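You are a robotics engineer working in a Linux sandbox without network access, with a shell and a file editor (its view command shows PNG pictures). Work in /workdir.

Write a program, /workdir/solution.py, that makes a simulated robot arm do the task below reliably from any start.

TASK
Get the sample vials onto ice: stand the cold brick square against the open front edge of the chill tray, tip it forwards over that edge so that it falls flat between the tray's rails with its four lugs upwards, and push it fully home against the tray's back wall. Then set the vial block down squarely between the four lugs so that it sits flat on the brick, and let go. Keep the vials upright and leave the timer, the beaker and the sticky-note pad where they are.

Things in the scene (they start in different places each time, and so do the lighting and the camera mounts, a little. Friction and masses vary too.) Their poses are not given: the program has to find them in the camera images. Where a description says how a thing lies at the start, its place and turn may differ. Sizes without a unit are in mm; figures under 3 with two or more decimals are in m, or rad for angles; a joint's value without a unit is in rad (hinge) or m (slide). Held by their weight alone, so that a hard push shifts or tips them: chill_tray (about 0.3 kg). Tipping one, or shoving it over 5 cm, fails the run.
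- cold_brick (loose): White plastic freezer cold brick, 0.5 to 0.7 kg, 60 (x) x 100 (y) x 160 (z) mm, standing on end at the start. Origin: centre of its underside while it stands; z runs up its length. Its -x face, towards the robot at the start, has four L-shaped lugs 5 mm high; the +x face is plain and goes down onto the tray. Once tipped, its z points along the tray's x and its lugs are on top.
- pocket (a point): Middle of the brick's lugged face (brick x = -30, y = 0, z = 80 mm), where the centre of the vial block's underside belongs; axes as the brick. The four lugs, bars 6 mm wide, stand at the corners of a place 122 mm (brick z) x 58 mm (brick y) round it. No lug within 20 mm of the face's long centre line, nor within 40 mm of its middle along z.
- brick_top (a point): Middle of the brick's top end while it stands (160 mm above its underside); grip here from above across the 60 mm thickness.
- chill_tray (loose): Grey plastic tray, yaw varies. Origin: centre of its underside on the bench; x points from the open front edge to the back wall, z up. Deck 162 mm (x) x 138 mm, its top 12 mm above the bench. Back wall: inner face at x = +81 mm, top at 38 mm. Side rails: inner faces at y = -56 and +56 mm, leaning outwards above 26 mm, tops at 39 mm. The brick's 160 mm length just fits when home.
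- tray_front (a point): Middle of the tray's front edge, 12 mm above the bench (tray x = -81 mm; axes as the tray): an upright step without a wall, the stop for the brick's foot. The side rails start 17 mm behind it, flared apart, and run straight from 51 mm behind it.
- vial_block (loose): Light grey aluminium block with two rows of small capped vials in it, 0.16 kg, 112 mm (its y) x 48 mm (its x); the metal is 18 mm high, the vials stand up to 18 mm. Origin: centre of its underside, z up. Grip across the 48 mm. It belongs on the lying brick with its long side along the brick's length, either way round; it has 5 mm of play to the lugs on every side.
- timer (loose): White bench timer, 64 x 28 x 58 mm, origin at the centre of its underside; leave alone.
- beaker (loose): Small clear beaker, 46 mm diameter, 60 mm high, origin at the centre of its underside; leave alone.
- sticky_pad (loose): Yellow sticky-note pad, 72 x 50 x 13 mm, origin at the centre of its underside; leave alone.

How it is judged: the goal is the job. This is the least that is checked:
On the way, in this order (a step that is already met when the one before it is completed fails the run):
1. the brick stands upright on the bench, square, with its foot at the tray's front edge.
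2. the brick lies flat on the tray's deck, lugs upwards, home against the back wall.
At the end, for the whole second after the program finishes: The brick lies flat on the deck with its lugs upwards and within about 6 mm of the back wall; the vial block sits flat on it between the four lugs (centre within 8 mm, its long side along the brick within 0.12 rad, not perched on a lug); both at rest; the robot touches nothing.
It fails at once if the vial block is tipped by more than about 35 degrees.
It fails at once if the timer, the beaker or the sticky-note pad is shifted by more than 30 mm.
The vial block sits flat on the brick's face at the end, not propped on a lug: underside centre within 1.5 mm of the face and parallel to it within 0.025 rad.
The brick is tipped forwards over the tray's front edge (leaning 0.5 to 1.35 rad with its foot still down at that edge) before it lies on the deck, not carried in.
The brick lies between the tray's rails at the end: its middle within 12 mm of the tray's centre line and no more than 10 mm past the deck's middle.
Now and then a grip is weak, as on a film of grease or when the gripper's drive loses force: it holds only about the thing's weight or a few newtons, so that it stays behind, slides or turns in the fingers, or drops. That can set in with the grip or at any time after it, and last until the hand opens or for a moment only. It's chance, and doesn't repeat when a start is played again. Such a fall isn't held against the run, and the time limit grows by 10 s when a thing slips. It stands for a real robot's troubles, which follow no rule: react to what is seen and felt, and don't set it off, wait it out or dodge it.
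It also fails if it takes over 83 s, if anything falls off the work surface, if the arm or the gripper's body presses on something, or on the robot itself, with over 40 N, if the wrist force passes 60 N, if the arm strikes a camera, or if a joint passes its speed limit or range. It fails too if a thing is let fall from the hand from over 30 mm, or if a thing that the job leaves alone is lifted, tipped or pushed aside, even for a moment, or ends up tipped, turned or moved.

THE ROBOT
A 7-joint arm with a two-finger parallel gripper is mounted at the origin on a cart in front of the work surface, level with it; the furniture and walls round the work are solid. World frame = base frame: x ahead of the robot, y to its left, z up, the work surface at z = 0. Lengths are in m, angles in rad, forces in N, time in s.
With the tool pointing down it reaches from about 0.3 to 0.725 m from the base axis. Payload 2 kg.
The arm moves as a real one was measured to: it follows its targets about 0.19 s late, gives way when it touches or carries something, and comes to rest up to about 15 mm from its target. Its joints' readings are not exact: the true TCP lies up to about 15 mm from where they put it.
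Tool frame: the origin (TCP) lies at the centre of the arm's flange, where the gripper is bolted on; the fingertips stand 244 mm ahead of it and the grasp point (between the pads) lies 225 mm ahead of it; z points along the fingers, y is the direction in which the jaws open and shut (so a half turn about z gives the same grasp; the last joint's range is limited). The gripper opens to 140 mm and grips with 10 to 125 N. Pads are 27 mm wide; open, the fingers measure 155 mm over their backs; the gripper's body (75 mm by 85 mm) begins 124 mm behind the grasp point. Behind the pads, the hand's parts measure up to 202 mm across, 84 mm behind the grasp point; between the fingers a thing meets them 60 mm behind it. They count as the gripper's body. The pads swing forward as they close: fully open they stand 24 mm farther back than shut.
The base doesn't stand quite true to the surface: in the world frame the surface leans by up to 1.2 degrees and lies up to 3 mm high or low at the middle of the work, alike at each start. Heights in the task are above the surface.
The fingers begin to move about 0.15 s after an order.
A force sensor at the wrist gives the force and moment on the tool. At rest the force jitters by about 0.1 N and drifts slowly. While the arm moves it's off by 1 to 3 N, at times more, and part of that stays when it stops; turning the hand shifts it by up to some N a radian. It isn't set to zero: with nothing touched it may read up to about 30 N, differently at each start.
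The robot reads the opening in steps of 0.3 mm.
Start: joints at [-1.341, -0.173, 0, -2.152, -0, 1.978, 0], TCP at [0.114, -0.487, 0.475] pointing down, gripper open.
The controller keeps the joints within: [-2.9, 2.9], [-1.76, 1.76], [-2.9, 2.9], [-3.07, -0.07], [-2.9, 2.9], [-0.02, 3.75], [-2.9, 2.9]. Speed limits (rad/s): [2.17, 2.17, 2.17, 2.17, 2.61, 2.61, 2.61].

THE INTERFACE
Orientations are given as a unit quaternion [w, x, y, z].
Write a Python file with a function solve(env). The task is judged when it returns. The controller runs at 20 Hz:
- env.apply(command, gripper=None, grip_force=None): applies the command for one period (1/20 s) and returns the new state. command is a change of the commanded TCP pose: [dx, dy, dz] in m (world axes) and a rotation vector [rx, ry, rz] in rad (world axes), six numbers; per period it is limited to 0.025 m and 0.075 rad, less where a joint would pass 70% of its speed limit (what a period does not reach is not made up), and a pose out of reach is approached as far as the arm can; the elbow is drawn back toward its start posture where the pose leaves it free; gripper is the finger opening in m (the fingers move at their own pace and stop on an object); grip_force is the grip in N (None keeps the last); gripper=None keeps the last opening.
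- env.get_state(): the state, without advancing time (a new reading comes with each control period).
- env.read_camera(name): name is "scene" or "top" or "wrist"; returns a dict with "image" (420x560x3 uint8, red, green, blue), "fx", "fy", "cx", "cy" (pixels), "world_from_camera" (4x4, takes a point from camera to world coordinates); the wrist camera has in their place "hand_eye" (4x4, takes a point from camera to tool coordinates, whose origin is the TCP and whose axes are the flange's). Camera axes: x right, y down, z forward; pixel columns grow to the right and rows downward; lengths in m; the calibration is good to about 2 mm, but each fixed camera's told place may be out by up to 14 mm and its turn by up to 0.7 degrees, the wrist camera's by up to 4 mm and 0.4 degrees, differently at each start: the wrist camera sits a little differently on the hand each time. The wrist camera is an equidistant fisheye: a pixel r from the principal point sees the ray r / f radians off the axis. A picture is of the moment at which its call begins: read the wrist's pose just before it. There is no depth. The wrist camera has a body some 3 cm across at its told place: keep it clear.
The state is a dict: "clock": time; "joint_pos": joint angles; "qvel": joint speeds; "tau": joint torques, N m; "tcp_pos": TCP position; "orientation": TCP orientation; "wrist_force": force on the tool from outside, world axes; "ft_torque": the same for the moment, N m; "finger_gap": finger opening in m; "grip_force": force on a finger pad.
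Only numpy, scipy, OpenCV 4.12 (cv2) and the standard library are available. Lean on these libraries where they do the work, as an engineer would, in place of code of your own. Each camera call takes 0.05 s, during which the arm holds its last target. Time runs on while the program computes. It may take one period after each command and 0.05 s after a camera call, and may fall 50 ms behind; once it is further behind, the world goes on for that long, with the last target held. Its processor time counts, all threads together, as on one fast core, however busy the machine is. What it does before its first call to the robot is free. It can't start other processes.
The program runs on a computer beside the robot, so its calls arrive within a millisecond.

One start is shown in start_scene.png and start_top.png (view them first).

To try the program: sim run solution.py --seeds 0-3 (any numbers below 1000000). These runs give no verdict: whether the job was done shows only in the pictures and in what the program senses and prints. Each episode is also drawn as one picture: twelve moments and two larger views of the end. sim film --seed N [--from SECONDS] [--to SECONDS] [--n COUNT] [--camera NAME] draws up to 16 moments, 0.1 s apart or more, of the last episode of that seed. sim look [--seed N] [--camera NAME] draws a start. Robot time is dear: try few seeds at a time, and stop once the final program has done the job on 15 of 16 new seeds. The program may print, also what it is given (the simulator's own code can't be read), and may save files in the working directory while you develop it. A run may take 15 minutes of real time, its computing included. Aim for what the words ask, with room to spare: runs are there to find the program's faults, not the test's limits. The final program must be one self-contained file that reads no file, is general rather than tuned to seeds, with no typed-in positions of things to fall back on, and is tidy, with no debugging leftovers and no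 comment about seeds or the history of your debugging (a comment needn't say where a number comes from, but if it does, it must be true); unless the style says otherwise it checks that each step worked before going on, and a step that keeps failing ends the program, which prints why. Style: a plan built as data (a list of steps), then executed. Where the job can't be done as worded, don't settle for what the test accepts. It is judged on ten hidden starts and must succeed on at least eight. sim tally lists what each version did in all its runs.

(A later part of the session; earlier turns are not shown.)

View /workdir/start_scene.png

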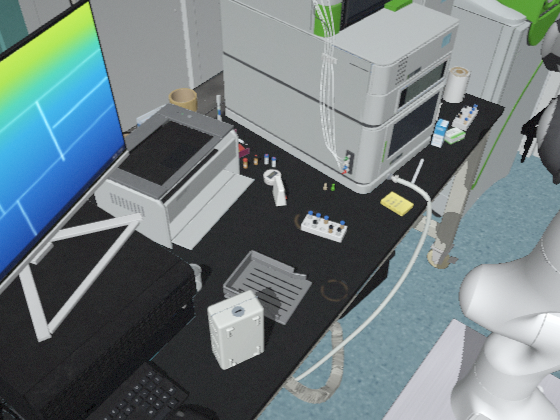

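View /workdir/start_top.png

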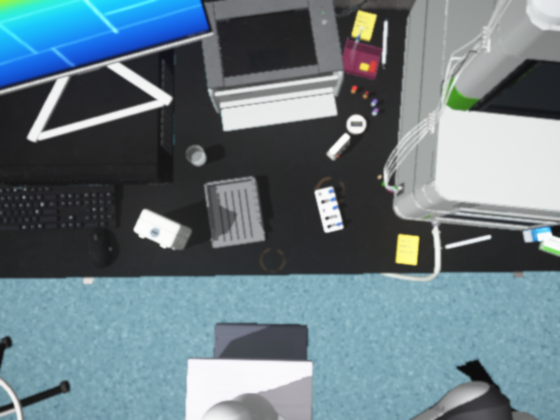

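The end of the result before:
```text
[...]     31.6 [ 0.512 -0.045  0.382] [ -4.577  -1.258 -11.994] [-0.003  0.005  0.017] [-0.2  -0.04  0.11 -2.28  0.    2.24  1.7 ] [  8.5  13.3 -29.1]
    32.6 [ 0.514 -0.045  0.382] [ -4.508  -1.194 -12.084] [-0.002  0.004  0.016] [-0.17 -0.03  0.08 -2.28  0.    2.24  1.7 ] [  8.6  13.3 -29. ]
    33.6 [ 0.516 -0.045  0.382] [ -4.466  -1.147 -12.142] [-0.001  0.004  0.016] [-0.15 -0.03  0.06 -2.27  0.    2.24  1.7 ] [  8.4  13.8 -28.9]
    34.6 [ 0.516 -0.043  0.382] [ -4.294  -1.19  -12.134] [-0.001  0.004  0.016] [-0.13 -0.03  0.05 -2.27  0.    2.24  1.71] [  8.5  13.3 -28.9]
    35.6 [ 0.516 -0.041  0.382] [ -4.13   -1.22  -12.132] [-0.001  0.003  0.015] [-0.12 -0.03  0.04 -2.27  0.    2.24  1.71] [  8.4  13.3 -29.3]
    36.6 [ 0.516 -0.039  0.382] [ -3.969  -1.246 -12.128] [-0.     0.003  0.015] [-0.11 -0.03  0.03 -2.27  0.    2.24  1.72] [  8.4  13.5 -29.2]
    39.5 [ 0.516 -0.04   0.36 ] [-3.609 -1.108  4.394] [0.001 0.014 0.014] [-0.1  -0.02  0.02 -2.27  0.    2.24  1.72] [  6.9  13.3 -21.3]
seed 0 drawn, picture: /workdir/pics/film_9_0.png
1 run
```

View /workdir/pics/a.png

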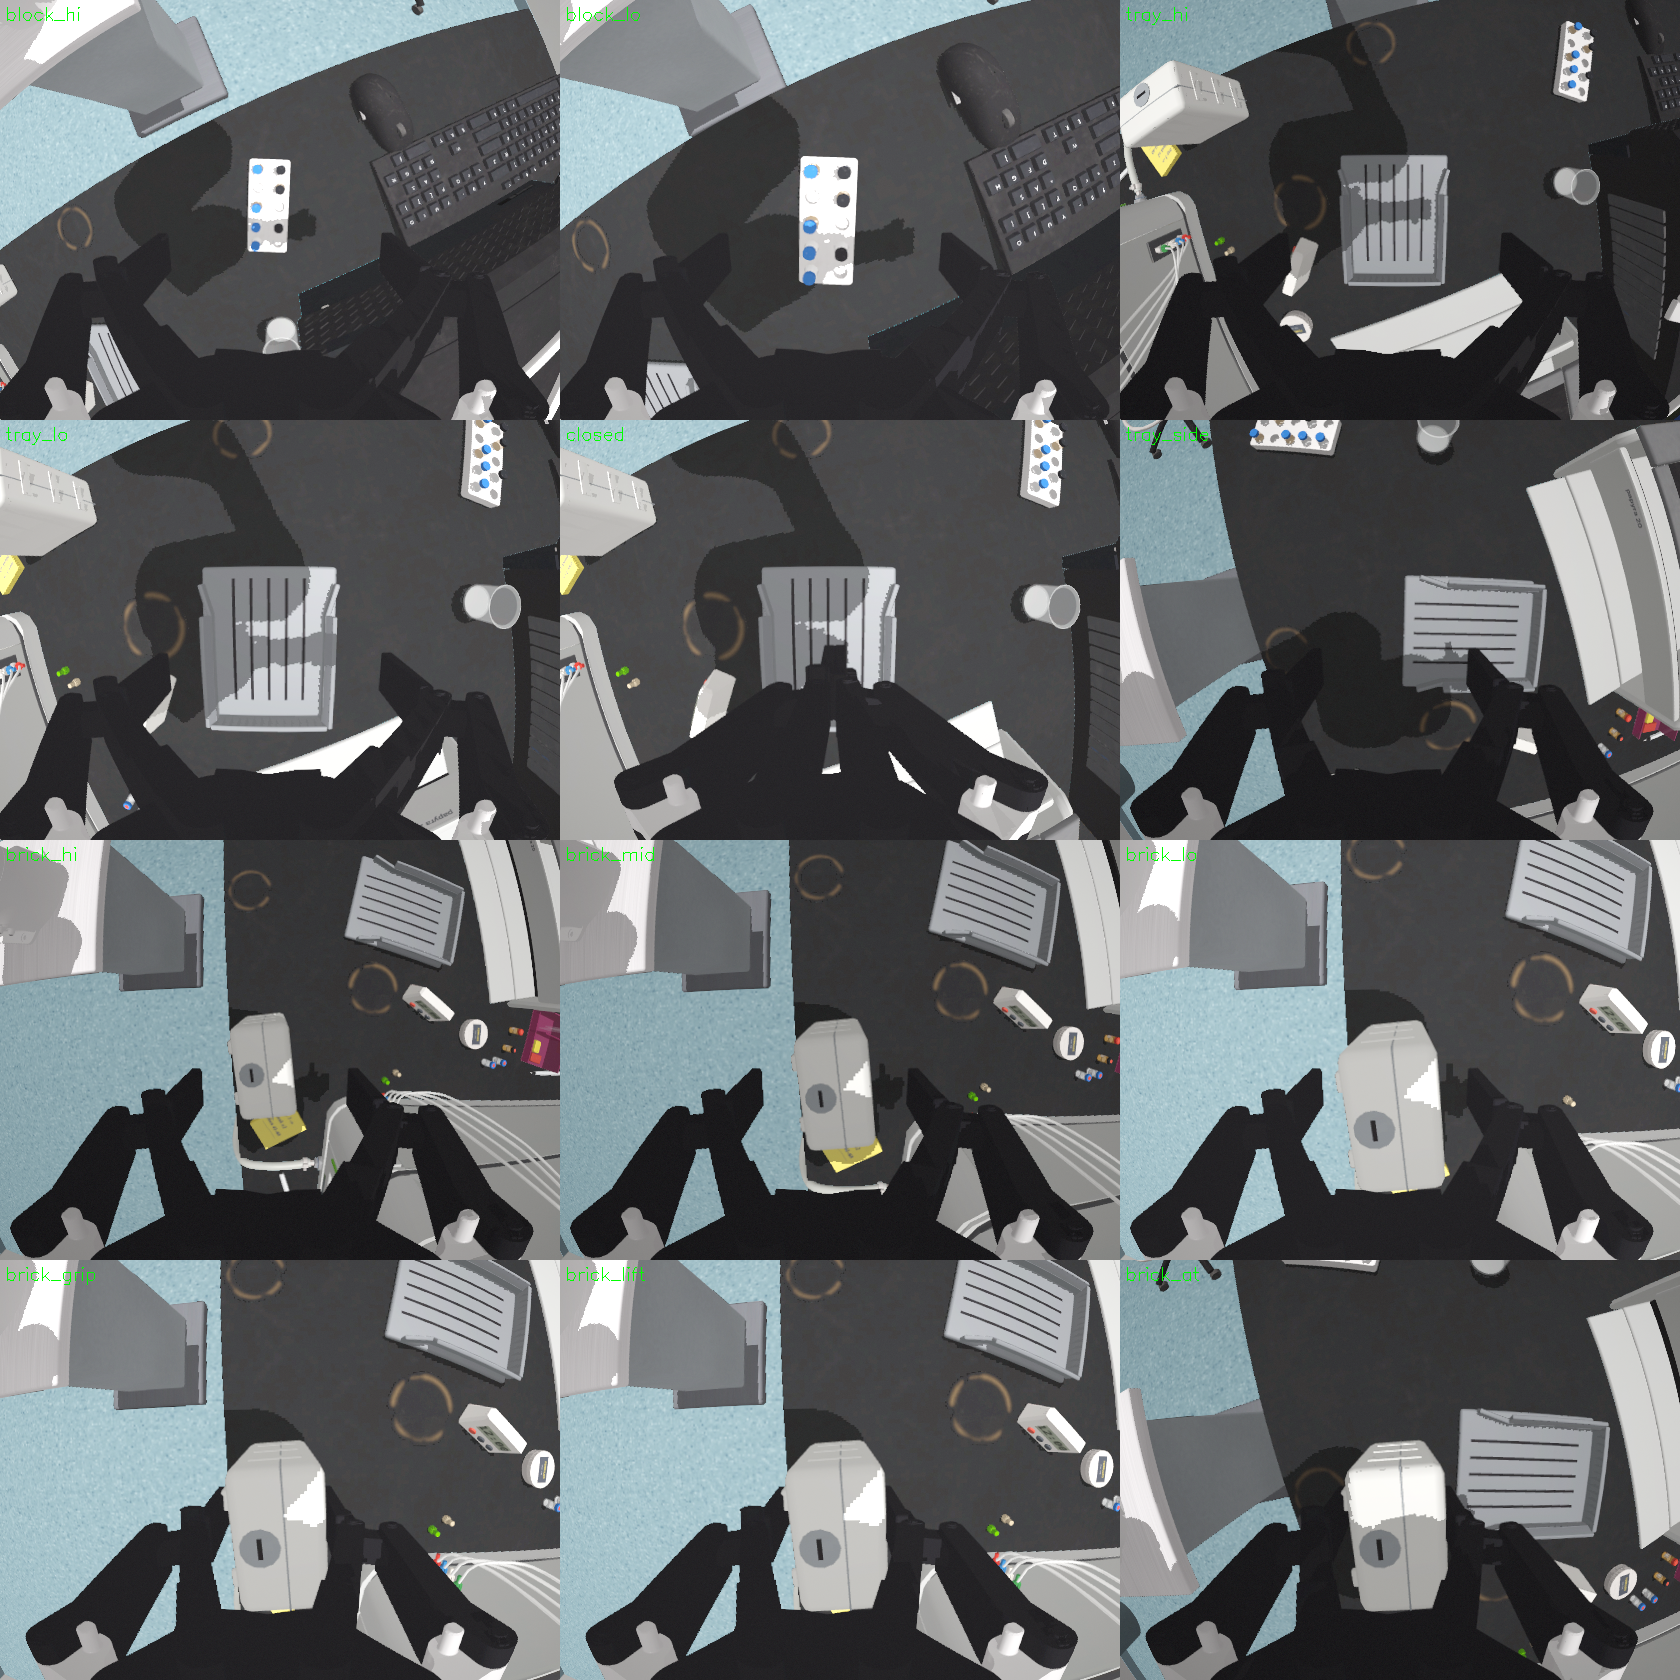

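```bash
cd /workdir; python3 - <<'E'
import pickle,cv2,numpy as np
log,shots=pickle.load(open('data/ex1.pkl','rb'))
S={s[0]:s for s in shots}
def crop(t,x,y,w=220,h=220): return cv2.resize(S[t][2]['wrist']['image'][y:y+h,x:x+w,::-1],None,fx=4,fy=4,interpolation=cv2.INTER_CUBIC)
cv2.imwrite('pics/a.png',np.vstack([np.hstack([crop('tray_lo',160,120),crop('block_lo',160,120)]),np.hstack([crop('brick_mid',170,140),crop('brick_at',210,135,220,220)])]))
from scipy.spatial.transform import Rotation as Rot
np.set_printoptions(precision=1,suppress=True,linewidth=200)
for s,p,R in log:
    if 11.2<s['clock']<12.6 or 23.8<s['clock']<28.5 or s['clock']>36.6: print('%.2f'%s['clock'],p*1e3,s['tcp_pos']*1e3,s['wrist_force'],'%.1f %.1f'%(s['finger_gap']*1e3,s['grip_force']),s['ft_torque']*100)
E
```

View /workdir/pics/a.png

View /workdir/pics/film_9_0.png

```text
11.40 [640. -70. 360.] [640.5 -69.4 360.7] [  3.8  12.9 -23.3] 140.0 0.0 [20.4 -9.6  0.9]
11.45 [640. -70. 360.] [640.5 -69.4 360.7] [  3.8  13.  -23.6] 140.0 0.0 [ 20.  -10.2   1.3]
11.50 [640. -70. 360.] [640.5 -69.4 360.7] [  3.8  13.1 -23.8] 140.0 0.0 [ 19.4 -10.9   2. ]
11.55 [640. -70. 360.] [640.5 -69.4 360.7] [  4.2  13.2 -23.8] 130.2 0.0 [ 20.1 -12.5   1. ]
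11.60 [640. -70. 360.] [640.5 -69.4 360.7] [  3.9  13.  -23.9] 117.6 0.0 [ 19.  -11.5   2.1]
11.65 [640. -70. 360.] [640.5 -69.4 360.7] [  3.9  13.1 -23.7] 105.2 0.0 [ 19.3 -11.6   1.6]
11.70 [640. -70. 360.] [640.5 -69.4 360.7] [  4.   12.9 -23.8] 92.6 0.0 [ 19.2 -12.1   1.4]
11.75 [640. -70. 360.] [640.5 -69.4 360.7] [  4.1  12.7 -23.7] 80.3 0.0 [ 19.5 -11.7   1.9]
11.80 [640. -70. 360.] [640.5 -69.4 360.7] [  4.2  13.  -23.5] 67.6 0.0 [ 20.  -12.2   2.3]
11.85 [640. -70. 360.] [640.5 -69.4 360.7] [  3.9  12.9 -23.5] 55.3 0.0 [ 19.5 -10.8   1.1]
11.90 [640. -70. 360.] [640.5 -69.4 360.7] [  4.2  12.9 -23.7] 42.7 0.0 [ 19.5 -11.    0.8]
11.95 [640. -70. 360.] [640.5 -69.4 360.7] [  4.2  12.9 -23.8] 30.0 0.0 [ 20.3 -11.9   0.7]
12.00 [640. -70. 360.] [640.5 -69.4 360.7] [  4.1  13.  -23.7] 17.7 0.0 [ 20.4 -10.1   0.7]
12.05 [640. -70. 360.] [640.5 -69.4 360.7] [  3.9  13.  -23.6] 5.1 0.0 [ 19.2 -11.4   0.2]
12.10 [640. -70. 360.] [640.5 -69.4 360.7] [  4.   12.8 -23.8] 0.3 0.0 [ 18.9 -10.6   1.1]
12.15 [640. -70. 360.] [640.5 -69.4 360.7] [  4.2  12.9 -23.6] 0.0 0.0 [ 19.6 -11.2   1.5]
12.20 [640. -70. 360.] [640.5 -69.4 360.7] [  4.2  13.  -23.5] 0.0 0.0 [ 19.2 -10.8   1.1]
12.25 [640. -70. 360.] [640.5 -69.4 360.7] [  4.2  13.1 -23.6] 0.0 0.0 [ 20.5 -10.5   1.5]
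12.30 [640. -70. 360.] [640.5 -69.4 360.7] [  4.   13.1 -23.8] 0.0 0.0 [ 19.2 -11.2   1.7]
12.35 [640. -70. 360.] [640.5 -69.4 360.7] [  4.2  13.  -23.7] 0.0 0.0 [ 19.6 -11.5   0.7]
12.40 [640. -70. 360.] [640.5 -69.4 360.7] [  3.9  13.1 -23.5] 0.0 0.0 [ 19.6 -10.9   1.1]
12.45 [640. -70. 360.] [640.5 -69.4 360.7] [  3.9  13.  -23.5] 0.0 0.0 [ 19.  -10.1   2. ]
12.50 [640. -70. 360.] [640.5 -69.4 360.7] [  4.2  13.  -23.4] 0.0 0.0 [ 19.8 -11.5   0.5]
12.55 [640. -70. 360.] [640.5 -69.4 360.7] [  4.1  13.  -23.4] 0.0 0.0 [ 20.3 -10.9   0.9]
23.95 [ 435. -280.  362.] [ 437.1 -279.2  363. ] [  8.   13.8 -23.6] 99.9 0.0 [ 53.  -17.1  11.9]
24.00 [ 435. -280.  362.] [ 437.1 -279.2  363. ] [  7.6  13.7 -23.6] 99.9 0.0 [ 52.6 -17.1  13.5]
24.05 [ 435. -280.  362.] [ 437.1 -279.2  363. ] [  7.9  13.8 -23.7] 99.9 0.0 [ 52.8 -16.5  12.8]
24.10 [ 435. -280.  362.] [ 437.1 -279.2  363. ] [  7.8  13.6 -23.8] 90.1 0.0 [ 52.9 -17.8  12.8]
24.15 [ 435. -280.  362.] [ 437.1 -279.2  363. ] [  7.9  13.7 -23.5] 77.7 0.0 [ 52.6 -17.2  13.4]
24.20 [ 435. -280.  362.] [ 436.9 -279.3  363. ] [ 7.2 16.7 -0.9] 65.7 24.6 [186.1  52.1  33.3]
24.25 [ 435. -280.  362.] [ 437.2 -279.5  364.1] [  9.4  13.1 -27. ] 63.8 60.9 [ 30.5 -55.2  15.9]
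24.30 [ 435. -280.  362.] [ 437.1 -279.3  363.5] [  8.1  13.6 -21.9] 63.8 61.1 [65.5  1.6 14.6]
24.35 [ 435. -280.  362.] [ 437.1 -279.3  363.5] [  7.6  13.6 -23.4] 63.8 61.1 [ 46.3 -12.6  11.4]
24.40 [ 435. -280.  362.] [ 437.1 -279.3  363.5] [  7.7  13.9 -22.7] 63.8 61.2 [ 69.5 -25.7  14.5]
24.45 [ 435. -280.  362.] [ 437.1 -279.3  363.5] [  7.6  13.5 -22.8] 63.8 61.1 [ 55.7 -17.1  11.5]
24.50 [ 435. -280.  362.] [ 437.1 -279.3  363.5] [  7.6  13.5 -22.8] 63.8 61.1 [ 60.7 -20.4  12.2]
24.55 [ 435. -280.  362.] [ 437.1 -279.3  363.5] [  7.9  13.7 -23. ] 63.8 61.1 [ 60.6 -20.1  14.1]
24.60 [ 435. -280.  362.] [ 437.1 -279.3  363.5] [  7.7  13.8 -22.7] 63.8 61.1 [ 58.8 -19.1  13.3]
24.65 [ 435. -280.  362.] [ 437.1 -279.3  363.5] [  7.5  13.8 -22.6] 63.8 61.1 [ 61.7 -22.2  13. ]
24.70 [ 435. -280.  362.] [ 437.1 -279.3  363.5] [  7.5  13.8 -23. ] 63.8 61.1 [ 58.7 -19.5  13.3]
24.75 [ 435. -280.  362.] [ 437.1 -279.3  363.5] [  7.5  13.8 -22.8] 63.8 61.1 [ 60.3 -20.9  12.9]
24.80 [ 435. -280.  362.] [ 437.1 -279.3  363.5] [  7.7  14.1 -22.7] 63.8 61.1 [ 59.9 -20.3  13.7]
24.85 [ 435. -280.  362.] [ 437.1 -279.3  363.5] [  7.5  13.8 -22.8] 63.8 61.1 [ 61.2 -20.5  12.8]
24.90 [ 435. -280.  362.] [ 437.1 -279.3  363.5] [  7.7  13.7 -22.8] 63.8 61.1 [ 59.8 -20.5  13. ]
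24.95 [ 435. -280.  362.] [ 437.1 -279.3  363.5] [  7.8  13.7 -22.9] 63.8 61.1 [ 60.  -19.3  13.1]
25.00 [ 435. -280.  362.] [ 437.1 -279.3  363.5] [  7.5  13.9 -22.8] 63.8 61.1 [ 59.2 -20.4  12.8]
25.05 [ 435. -280.  362.] [ 437.1 -279.3  363.5] [  7.8  13.7 -22.8] 63.8 61.1 [ 60.3 -20.9  12.6]
25.10 [ 435. -280.  362.] [ 437.1 -279.3  363.5] [  7.5  13.6 -22.7] 63.8 61.1 [ 60.1 -21.4  13. ]
25.30 [ 435.  -280.   362.1] [ 437.1 -279.3  363.5] [  7.7  13.8 -22.8] 63.8 61.1 [ 60.5 -20.   13.7]
25.35 [ 435.  -280.   362.5] [ 437.1 -279.3  363.5] [  7.4  13.7 -22.8] 63.8 61.1 [ 60.4 -20.8  13. ]
25.40 [ 435.  -280.   363.1] [ 437.1 -279.3  363.5] [  7.6  13.6 -22.8] 63.8 61.1 [ 60.2 -21.6  12.6]
25.45 [ 435.  -280.   363.9] [ 437.1 -279.3  363.5] [  7.6  13.8 -22.7] 63.8 61.1 [ 59.  -21.   13.1]
25.50 [ 435.  -280.   364.9] [ 437.1 -279.3  363.5] [  7.6  14.  -22.9] 63.8 61.1 [ 59.  -21.   13.3]
25.55 [ 435.  -280.   366.1] [ 437.1 -279.3  363.5] [  7.5  13.5 -22.7] 63.8 61.1 [ 59.  -20.4  13.6]
25.60 [ 435.  -280.   367.5] [ 437.1 -279.3  363.5] [  7.5  13.7 -22.7] 63.8 61.1 [ 60.8 -21.2  11.4]
25.65 [ 435.  -280.   368.9] [ 437.1 -279.3  363.5] [  7.7  13.7 -22.8] 63.8 61.1 [ 60.  -21.5  13.4]
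25.70 [ 435.  -280.   370.4] [ 437.1 -279.3  363.6] [  7.7  13.6 -23.4] 63.8 61.2 [ 55.4 -25.9  12.8]
25.75 [ 435. -280.  372.] [ 437.1 -279.3  363.6] [  7.9  13.5 -24.3] 63.8 61.2 [ 51.4 -31.5  12.3]
25.80 [ 435.  -280.   373.6] [ 437.1 -279.3  363.6] [  7.8  13.5 -25.2] 63.8 61.1 [ 50.  -36.8  13.6]
25.85 [ 435.  -280.   375.1] [ 437.1 -279.3  363.6] [  8.1  13.4 -26. ] 63.8 61.1 [ 47.5 -40.   12.3]
25.90 [ 435.  -280.   376.5] [ 437.1 -279.3  363.6] [  8.2  13.6 -26.6] 63.8 61.0 [ 46.3 -39.6  12.2]
25.95 [ 435.  -280.   377.9] [ 437.1 -279.3  363.7] [  8.2  13.5 -27.2] 63.8 60.9 [ 45.7 -37.7  12.5]
26.00 [ 435.  -280.   379.1] [ 437.2 -279.3  363.7] [  8.2  13.5 -27.8] 63.8 60.8 [ 46.3 -37.5  12.4]
26.05 [ 435.  -280.   380.1] [ 437.2 -279.3  363.7] [  8.1  13.5 -28.2] 63.8 60.8 [ 49.3 -29.9  12.9]
26.10 [ 435.  -280.   380.9] [ 437.2 -279.3  363.8] [  7.9  13.4 -28.4] 63.8 60.8 [ 52.9 -22.2  13.4]
26.15 [ 435.  -280.   381.5] [ 437.1 -279.4  363.8] [  7.8  13.4 -29. ] 63.8 60.8 [ 57.1 -19.   12.9]
26.20 [ 435.  -280.   381.9] [ 437.1 -279.4  363.8] [  7.5  13.4 -29.2] 63.8 60.8 [ 60.  -17.6  13.2]
26.25 [ 435. -280.  382.] [ 437.1 -279.4  364. ] [  7.9  13.6 -29. ] 63.8 60.8 [ 61.2 -17.7  12.4]
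26.30 [ 435. -280.  382.] [ 437.1 -279.3  364.1] [  7.9  13.7 -29.6] 63.8 60.8 [ 59.9 -17.5  13. ]
26.35 [ 435. -280.  382.] [ 437.1 -279.3  364.3] [  8.   13.4 -29.2] 63.8 60.8 [ 60.1 -17.4  13. ]
26.40 [ 435. -280.  382.] [ 437.1 -279.3  364.5] [  7.8  13.4 -29.1] 63.8 60.8 [ 60.2 -16.8  13.1]
26.45 [ 435. -280.  382.] [ 437.1 -279.3  364.7] [  7.7  13.4 -29.2] 63.8 60.8 [ 59.8 -17.   12.4]
26.50 [ 435. -280.  382.] [ 437.1 -279.3  364.9] [  7.5  13.6 -28.9] 63.8 60.8 [ 60.1 -17.2  13.1]
26.55 [ 435. -280.  382.] [ 437.1 -279.3  365. ] [  7.7  13.4 -29.4] 63.8 60.8 [ 60.4 -15.8  12.6]
26.60 [ 435. -280.  382.] [ 437.1 -279.3  365. ] [  7.5  13.4 -29.1] 63.8 60.8 [ 59.6 -16.9  13.3]
26.65 [ 435. -280.  382.] [ 437.1 -279.3  365.1] [  7.7  13.4 -29.2] 63.8 60.8 [ 60.2 -16.7  13.4]
26.70 [ 435. -280.  382.] [ 437.1 -279.3  365.1] [  7.6  13.6 -29.2] 63.8 60.8 [ 59.8 -15.9  13.7]
26.75 [ 435. -280.  382.] [ 437.1 -279.3  365.1] [  7.6  13.5 -29.2] 63.8 60.8 [ 59.  -16.9  12.4]
26.80 [ 435. -280.  382.] [ 437.1 -279.3  365.1] [  7.5  13.3 -29.3] 63.8 60.8 [ 60.8 -16.5  13.5]
26.85 [ 435. -280.  382.] [ 437.1 -279.3  365.1] [  7.3  13.6 -29.2] 63.8 60.8 [ 60.3 -15.8  13.7]
26.90 [ 435. -280.  382.] [ 437.1 -279.3  365.1] [  7.5  13.2 -29.2] 63.8 60.8 [ 59.3 -15.9  12.8]
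26.95 [ 435. -280.  382.] [ 437.1 -279.3  365.1] [  7.5  13.3 -29.3] 63.8 60.8 [ 61.2 -16.7  12.9]
27.00 [ 435. -280.  382.] [ 437.1 -279.3  365.1] [  7.4  13.6 -29.2] 63.8 60.8 [ 59.2 -16.9  13.1]
27.05 [ 435. -280.  382.] [ 437.1 -279.3  365.1] [  7.4  13.4 -29.2] 63.8 60.8 [ 59.9 -16.2  13.5]
27.25 [ 435.1 -279.8  382. ] [ 437.1 -279.3  365.1] [  7.8  13.3 -29.4] 63.8 60.8 [ 60.7 -16.2  13.2]
27.30 [ 435.3 -279.1  382. ] [ 437.1 -279.3  365.1] [  7.7  13.4 -29.3] 63.8 60.8 [ 58.8 -16.5  13.9]
27.35 [ 435.7 -277.9  382. ] [ 437.1 -279.2  365.1] [  7.7  13.3 -29.4] 63.8 60.8 [ 58.  -15.9  12.9]
27.40 [ 436.2 -276.3  382. ] [ 437.2 -279.1  365.1] [  7.6  13.3 -29.1] 63.8 60.8 [ 56.5 -15.4  12.6]
27.45 [ 436.8 -274.2  382. ] [ 437.4 -278.9  365.1] [  7.5  13.3 -28.9] 63.8 60.8 [ 57.6 -13.5  13. ]
27.50 [ 437.6 -271.7  382. ] [ 437.7 -278.3  365.1] [  7.6  13.9 -28.7] 63.8 60.8 [ 55.4 -13.4  13.3]
27.55 [ 438.6 -268.8  382. ] [ 438.2 -277.5  365.1] [  7.6  13.8 -29.6] 63.8 60.8 [ 56.  -12.8  12.9]
27.60 [ 439.6 -265.5  382. ] [ 438.9 -276.4  365.2] [  7.3  13.8 -28.9] 63.8 60.8 [ 55.1 -12.1  13.8]
27.65 [ 440.8 -261.7  382. ] [ 439.8 -275.   365.4] [  7.1  13.4 -29. ] 63.8 60.8 [ 55.8 -11.7  14.8]
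27.70 [ 442.2 -257.6  382. ] [ 440.9 -273.2  365.6] [  7.4  13.5 -29.6] 63.8 60.8 [ 54.2 -12.2  13.8]
27.75 [ 443.6 -253.   382. ] [ 442.2 -271.   365.8] [  7.2  13.3 -28.7] 63.8 60.8 [ 54.3 -12.2  13.5]
27.80 [ 445.2 -248.2  382. ] [ 443.8 -268.3  366.1] [  7.8  14.1 -29.1] 63.8 60.8 [ 53.6 -11.5  14.4]
27.85 [ 446.8 -242.9  382. ] [ 445.6 -265.3  366.4] [  6.7  13.2 -28.9] 63.8 60.8 [ 51.7 -13.5  13.4]
27.90 [ 448.6 -237.4  382. ] [ 447.5 -261.6  366.7] [  8.5  12.4 -29.4] 63.8 60.8 [ 50.9 -15.3  13.9]
27.95 [ 450.5 -231.6  382. ] [ 449.5 -257.4  366.8] [  7.5  12.4 -28.8] 63.8 60.8 [ 49.3 -15.   14.2]
28.00 [ 452.4 -225.5  382. ] [ 451.6 -252.6  366.9] [  8.2  13.4 -28.9] 63.8 60.9 [ 52.9 -16.3  13.6]
28.05 [ 454.4 -219.1  382. ] [ 453.7 -247.2  367. ] [  8.   13.5 -28.1] 63.8 60.9 [ 53.8 -16.3  14.1]
28.10 [ 456.5 -212.5  382. ] [ 455.8 -241.4  366.9] [  8.7  13.3 -28.9] 63.8 60.9 [ 54.6 -17.3  14.4]
28.15 [ 458.7 -205.8  382. ] [ 457.9 -235.2  366.9] [  8.9  13.9 -31. ] 63.8 60.9 [ 57.5 -17.4  14. ]
28.20 [ 460.9 -198.8  382. ] [ 460.1 -228.7  366.9] [  7.   13.7 -29.7] 63.8 61.0 [ 58.3 -16.6  13.2]
28.25 [ 463.2 -191.7  382. ] [ 462.3 -221.9  366.9] [  7.1  13.2 -30.1] 63.8 61.0 [ 59.8 -18.   14.3]
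28.30 [ 465.5 -184.5  382. ] [ 464.5 -214.9  366.9] [  7.3  14.6 -28.8] 63.8 61.0 [ 60.6 -18.8  13.2]
28.35 [ 467.8 -177.2  382. ] [ 466.8 -207.8  367. ] [  7.7  14.4 -29.6] 63.8 61.0 [ 60.7 -19.9  14.2]
28.40 [ 470.1 -169.9  382. ] [ 469.  -200.6  367. ] [  7.3  13.3 -28.2] 63.8 61.0 [ 62.3 -19.2  13.2]
28.45 [ 472.5 -162.5  382. ] [ 471.3 -193.2  367.1] [  6.6  13.2 -29.4] 63.8 61.0 [ 62.3 -19.9  13.7]
36.65 [516. -39. 382.] [512.  -40.2 369.9] [  8.4  13.5 -29.2] 63.8 60.9 [ 66.  -23.8  14.1]
36.70 [516. -39. 382.] [512.  -40.2 369.9] [  8.4  13.5 -28.8] 63.8 60.9 [ 66.3 -23.5  14.3]
36.75 [516.  -39.  381.9] [512.  -40.2 369.9] [  8.3  13.4 -29. ] 63.8 60.9 [ 65.7 -23.2  14. ]
36.80 [516.  -39.  381.7] [512.  -40.2 369.9] [  8.4  13.6 -28.9] 63.8 60.9 [ 66.6 -24.   13.7]
36.85 [516.  -39.  381.5] [512.  -40.2 369.9] [  8.3  13.5 -28.8] 63.8 60.9 [ 65.4 -24.   14.1]
36.90 [516.  -39.  381.2] [512.  -40.2 369.9] [  8.4  13.4 -28.9] 63.8 60.9 [ 65.  -23.5  13.3]
36.95 [516.  -39.1 380.8] [512.  -40.2 369.8] [  8.8  13.8 -28.8] 63.8 60.9 [ 66.  -23.7  13.6]
37.00 [516.  -39.1 380.4] [512.  -40.2 369.8] [  8.7  13.6 -28.8] 63.8 60.9 [ 65.4 -24.3  13.4]
37.05 [516.  -39.1 379.9] [512.  -40.2 369.7] [  8.5  13.3 -29. ] 63.8 60.9 [ 66.3 -23.1  14.2]
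37.10 [516.  -39.1 379.4] [512.1 -40.2 369.5] [  8.7  13.2 -28.7] 63.8 60.9 [ 65.9 -24.   14.9]
37.15 [516.  -39.1 378.8] [512.1 -40.3 369.2] [  8.2  13.4 -28.7] 63.8 60.9 [ 65.5 -24.8  14.1]
37.20 [516.  -39.2 378.1] [512.1 -40.3 368.9] [  8.6  12.8 -28.9] 63.8 60.9 [ 65.3 -25.8  14.1]
37.25 [516.  -39.2 377.5] [512.1 -40.3 368.5] [  8.5  13.1 -28.8] 63.8 60.9 [ 65.2 -26.2  14.3]
37.30 [516.  -39.2 376.7] [512.2 -40.3 368. ] [  8.6  13.  -29.1] 63.8 60.9 [ 64.6 -25.2  13.9]
37.35 [516.  -39.3 376. ] [512.2 -40.4 367.5] [  8.4  13.3 -28.8] 63.8 60.9 [ 64.6 -26.9  13.1]
37.40 [516.  -39.3 375.2] [512.2 -40.4 367. ] [  8.7  13.2 -28.9] 63.8 60.9 [ 65.  -27.5  14.5]
37.45 [516.  -39.3 374.4] [512.3 -40.4 366.4] [  8.6  13.2 -29.3] 63.8 60.9 [ 64.2 -27.9  13.1]
37.50 [516.  -39.4 373.6] [512.3 -40.5 365.8] [  8.8  12.7 -29.2] 63.8 60.9 [ 64.2 -28.6  13.6]
37.55 [516.  -39.4 372.7] [512.3 -40.5 365.2] [  8.7  12.9 -29.5] 63.8 60.9 [ 64.5 -29.2  12.8]
37.60 [516.  -39.5 371.9] [512.4 -40.6 364.6] [  7.   12.  -23.3] 63.8 61.2 [20.2 20.5 18. ]
37.65 [516.  -39.5 371. ] [512.4 -40.8 364.6] [  8.4  13.  -27.1] 63.8 60.8 [ 62.6 -41.    8.8]
37.70 [516.  -39.5 370.1] [512.4 -40.9 364.6] [  8.3  13.  -27.7] 63.8 60.8 [ 73.  -32.9  13.7]
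37.75 [516.  -39.6 369.3] [512.4 -40.9 364.6] [  8.4  13.  -26.9] 63.8 60.9 [ 73.2 -27.7  15.2]
37.80 [516.  -39.6 368.4] [512.4 -40.9 364.6] [  8.2  13.2 -26.6] 63.8 60.9 [ 66.4 -28.2  12.6]
37.85 [516.  -39.7 367.6] [512.4 -40.9 364.5] [  8.   13.  -25.9] 63.8 60.8 [ 64.1 -25.6  13.7]
37.90 [516.  -39.7 366.8] [512.4 -40.9 364.5] [  7.8  13.1 -25.2] 63.8 60.9 [ 70.2 -19.7  14. ]
37.95 [516.  -39.7 366. ] [512.4 -41.  364.5] [  8.   13.3 -24.8] 63.8 61.0 [ 74.1 -13.2  15.2]
38.00 [516.  -39.8 365.3] [512.4 -41.  364.5] [  7.9  13.3 -24.6] 63.8 61.0 [74.6 -8.5 14.8]
38.05 [516.  -39.8 364.5] [512.4 -41.  364.5] [  7.5  13.1 -24.3] 63.8 61.0 [74.1 -5.2 16. ]
38.10 [516.  -39.8 363.9] [512.4 -41.  364.5] [  7.6  13.2 -23.5] 63.8 61.1 [74.3 -3.4 15.6]
38.15 [516.  -39.9 363.2] [512.4 -41.  364.5] [  7.4  13.2 -23.5] 63.8 61.1 [76.4  0.9 15.7]
38.20 [516.  -39.9 362.6] [512.4 -41.1 364.4] [  7.4  13.1 -22.9] 63.8 61.1 [78.7  5.4 16.6]
38.25 [516.  -39.9 362.1] [512.4 -41.1 364.4] [  7.2  13.2 -23. ] 63.8 61.2 [78.8  8.2 16.9]
38.30 [516.  -39.9 361.6] [512.4 -41.1 364.4] [  7.4  13.3 -22.7] 63.8 61.2 [78.4 12.1 17.2]
38.35 [516.  -39.9 361.2] [512.4 -41.1 364.4] [  7.3  13.3 -22.1] 63.8 61.2 [80.1 13.3 16.9]
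38.40 [516.  -40.  360.8] [512.4 -41.1 364.4] [  7.1  13.1 -21.9] 63.8 61.2 [80.1 16.7 17. ]
38.45 [516.  -40.  360.5] [512.4 -41.1 364.4] [  7.   13.4 -21.8] 63.8 61.2 [80.2 17.6 18. ]
38.50 [516.  -40.  360.3] [512.4 -41.1 364.4] [  7.2  13.2 -21.5] 63.8 61.2 [81.9 19.9 17.9]
38.55 [516.  -40.  360.1] [512.4 -41.1 364.4] [  7.1  13.4 -21.4] 63.8 61.3 [81.3 20.2 17.9]
38.60 [516. -40. 360.] [512.4 -41.1 364.4] [  6.9  13.4 -21.4] 63.8 61.3 [81.4 21.  17.9]
38.65 [516. -40. 360.] [512.4 -41.1 364.4] [  7.1  13.4 -21.4] 63.8 61.3 [82.1 21.9 18.6]
38.70 [516. -40. 360.] [512.4 -41.1 364.4] [  7.   13.2 -21.3] 63.8 61.3 [82.7 23.2 18.6]
38.75 [516. -40. 360.] [512.4 -41.1 364.4] [  7.1  13.4 -21.4] 63.8 61.3 [82.  21.3 18.3]
38.80 [516. -40. 360.] [512.4 -41.1 364.4] [  7.   13.3 -21.2] 63.8 61.3 [81.8 22.5 18.1]
38.85 [516. -40. 360.] [512.4 -41.1 364.4] [  7.1  13.2 -21.5] 63.8 61.3 [80.5 22.6 18.4]
38.90 [516. -40. 360.] [512.4 -41.1 364.4] [  7.1  13.3 -21.1] 63.8 61.3 [81.7 22.1 17.9]
38.95 [516. -40. 360.] [512.4 -41.1 364.4] [  7.1  13.4 -21.2] 63.8 61.3 [82.3 22.9 18.4]
39.00 [516. -40. 360.] [512.4 -41.1 364.4] [  6.8  13.1 -21.3] 63.8 61.3 [82.4 22.  18. ]
39.05 [516. -40. 360.] [512.4 -41.1 364.4] [  7.1  13.3 -21. ] 63.8 61.3 [81.4 21.8 18.5]
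39.10 [516. -40. 360.] [512.4 -41.1 364.4] [  7.   13.3 -21. ] 63.8 61.3 [82.3 22.9 17.7]
39.15 [516. -40. 360.] [512.4 -41.1 364.4] [  6.9  13.5 -21.4] 63.8 61.3 [81.9 22.4 18.4]
39.20 [516. -40. 360.] [512.4 -41.1 364.4] [  6.9  13.3 -21.4] 63.8 61.3 [80.8 20.7 17.8]
39.25 [516. -40. 360.] [512.4 -41.1 364.4] [  7.   13.4 -21.2] 63.8 61.3 [82.2 21.5 18.9]
39.30 [516. -40. 360.] [512.4 -41.1 364.4] [  6.9  13.5 -21.3] 63.8 61.3 [82.8 21.7 18.1]
39.35 [516. -40. 360.] [512.4 -41.1 364.4] [  7.   13.3 -21.3] 63.8 61.3 [81.6 21.7 17.3]
39.40 [516. -40. 360.] [512.4 -41.1 364.4] [  7.   13.2 -21.2] 63.8 61.3 [81.5 21.7 18.7]
39.45 [516. -40. 360.] [512.4 -41.1 364.4] [  6.9  13.3 -21.3] 63.8 61.3 [82.1 21.8 18.2]
39.65 [516. -40. 360.] [512.4 -41.1 364.4] [  6.9  13.3 -21.4] 63.8 61.3 [81.4 21.8 18.6]
39.70 [516. -40. 360.] [512.4 -41.1 364.4] [  7.   13.2 -21.2] 63.8 61.3 [82.3 21.6 19.2]
39.75 [516. -40. 360.] [512.4 -41.1 364.4] [  7.1  13.4 -21.4] 63.8 61.3 [81.7 20.8 17.9]
39.80 [516. -40. 360.] [512.5 -41.1 363.7] [  7.8  13.  -23.8] 73.9 0.0 [ 51.5 -24.3  14.4]
39.85 [516. -40. 360.] [512.9 -41.1 362.9] [  8.5  13.3 -23.3] 86.3 0.0 [ 58.8 -24.3  13.4]
39.90 [516. -40. 360.] [513.1 -41.2 362.2] [  9.   13.7 -23.3] 98.3 0.0 [ 57.9 -23.3  14.5]
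39.95 [516. -40. 360.] [513.3 -41.2 361.5] [  8.6  13.7 -23.8] 99.9 0.0 [ 57.5 -26.6  13.9]
40.00 [516. -40. 360.] [513.4 -41.3 361.1] [  8.6  13.9 -23.9] 99.9 0.0 [ 57.5 -23.6  13.3]
40.05 [516. -40. 360.] [513.5 -41.3 360.8] [  8.3  13.9 -24. ] 99.9 0.0 [ 58.7 -23.6  13.8]
40.10 [516. -40. 360.] [513.5 -41.4 360.7] [  8.2  13.5 -23.9] 99.9 0.0 [ 58.1 -23.5  13.8]
40.15 [516. -40. 360.] [513.5 -41.4 360.7] [  8.3  13.7 -24. ] 99.9 0.0 [ 58.  -23.2  13.3]
40.20 [516. -40. 360.] [513.5 -41.4 360.7] [  8.6  13.8 -23.8] 99.9 0.0 [ 58.6 -23.5  13.4]
40.25 [516. -40. 360.] [513.5 -41.4 360.7] [  8.5  13.5 -23.9] 99.9 0.0 [ 57.3 -23.9  14.1]
40.30 [516. -40. 360.] [513.5 -41.4 360.7] [  8.4  13.7 -23.8] 99.9 0.0 [ 58.  -23.1  13.6]
40.35 [516. -40. 360.] [513.5 -41.3 360.7] [  8.6  13.4 -24. ] 99.9 0.0 [ 58.5 -22.2  13.6]
40.40 [516. -40. 360.] [513.5 -41.3 360.7] [  8.6  13.6 -23.8] 99.9 0.0 [ 57.8 -24.3  13.2]
40.45 [516. -40. 360.] [513.5 -41.3 360.7] [  8.4  13.7 -23.9] 99.9 0.0 [ 58.8 -23.7  13.4]
40.50 [516. -40. 360.] [513.5 -41.3 360.7] [  8.5  13.6 -23.8] 99.9 0.0 [ 58.6 -22.9  13.5]
40.55 [516. -40. 360.] [513.5 -41.3 360.7] [  8.6  13.5 -23.9] 99.9 0.0 [ 59.1 -23.6  13.8]
40.60 [516. -40. 360.] [513.5 -41.3 360.7] [  8.5  13.9 -23.7] 99.9 0.0 [ 59.4 -24.1  12.7]
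```

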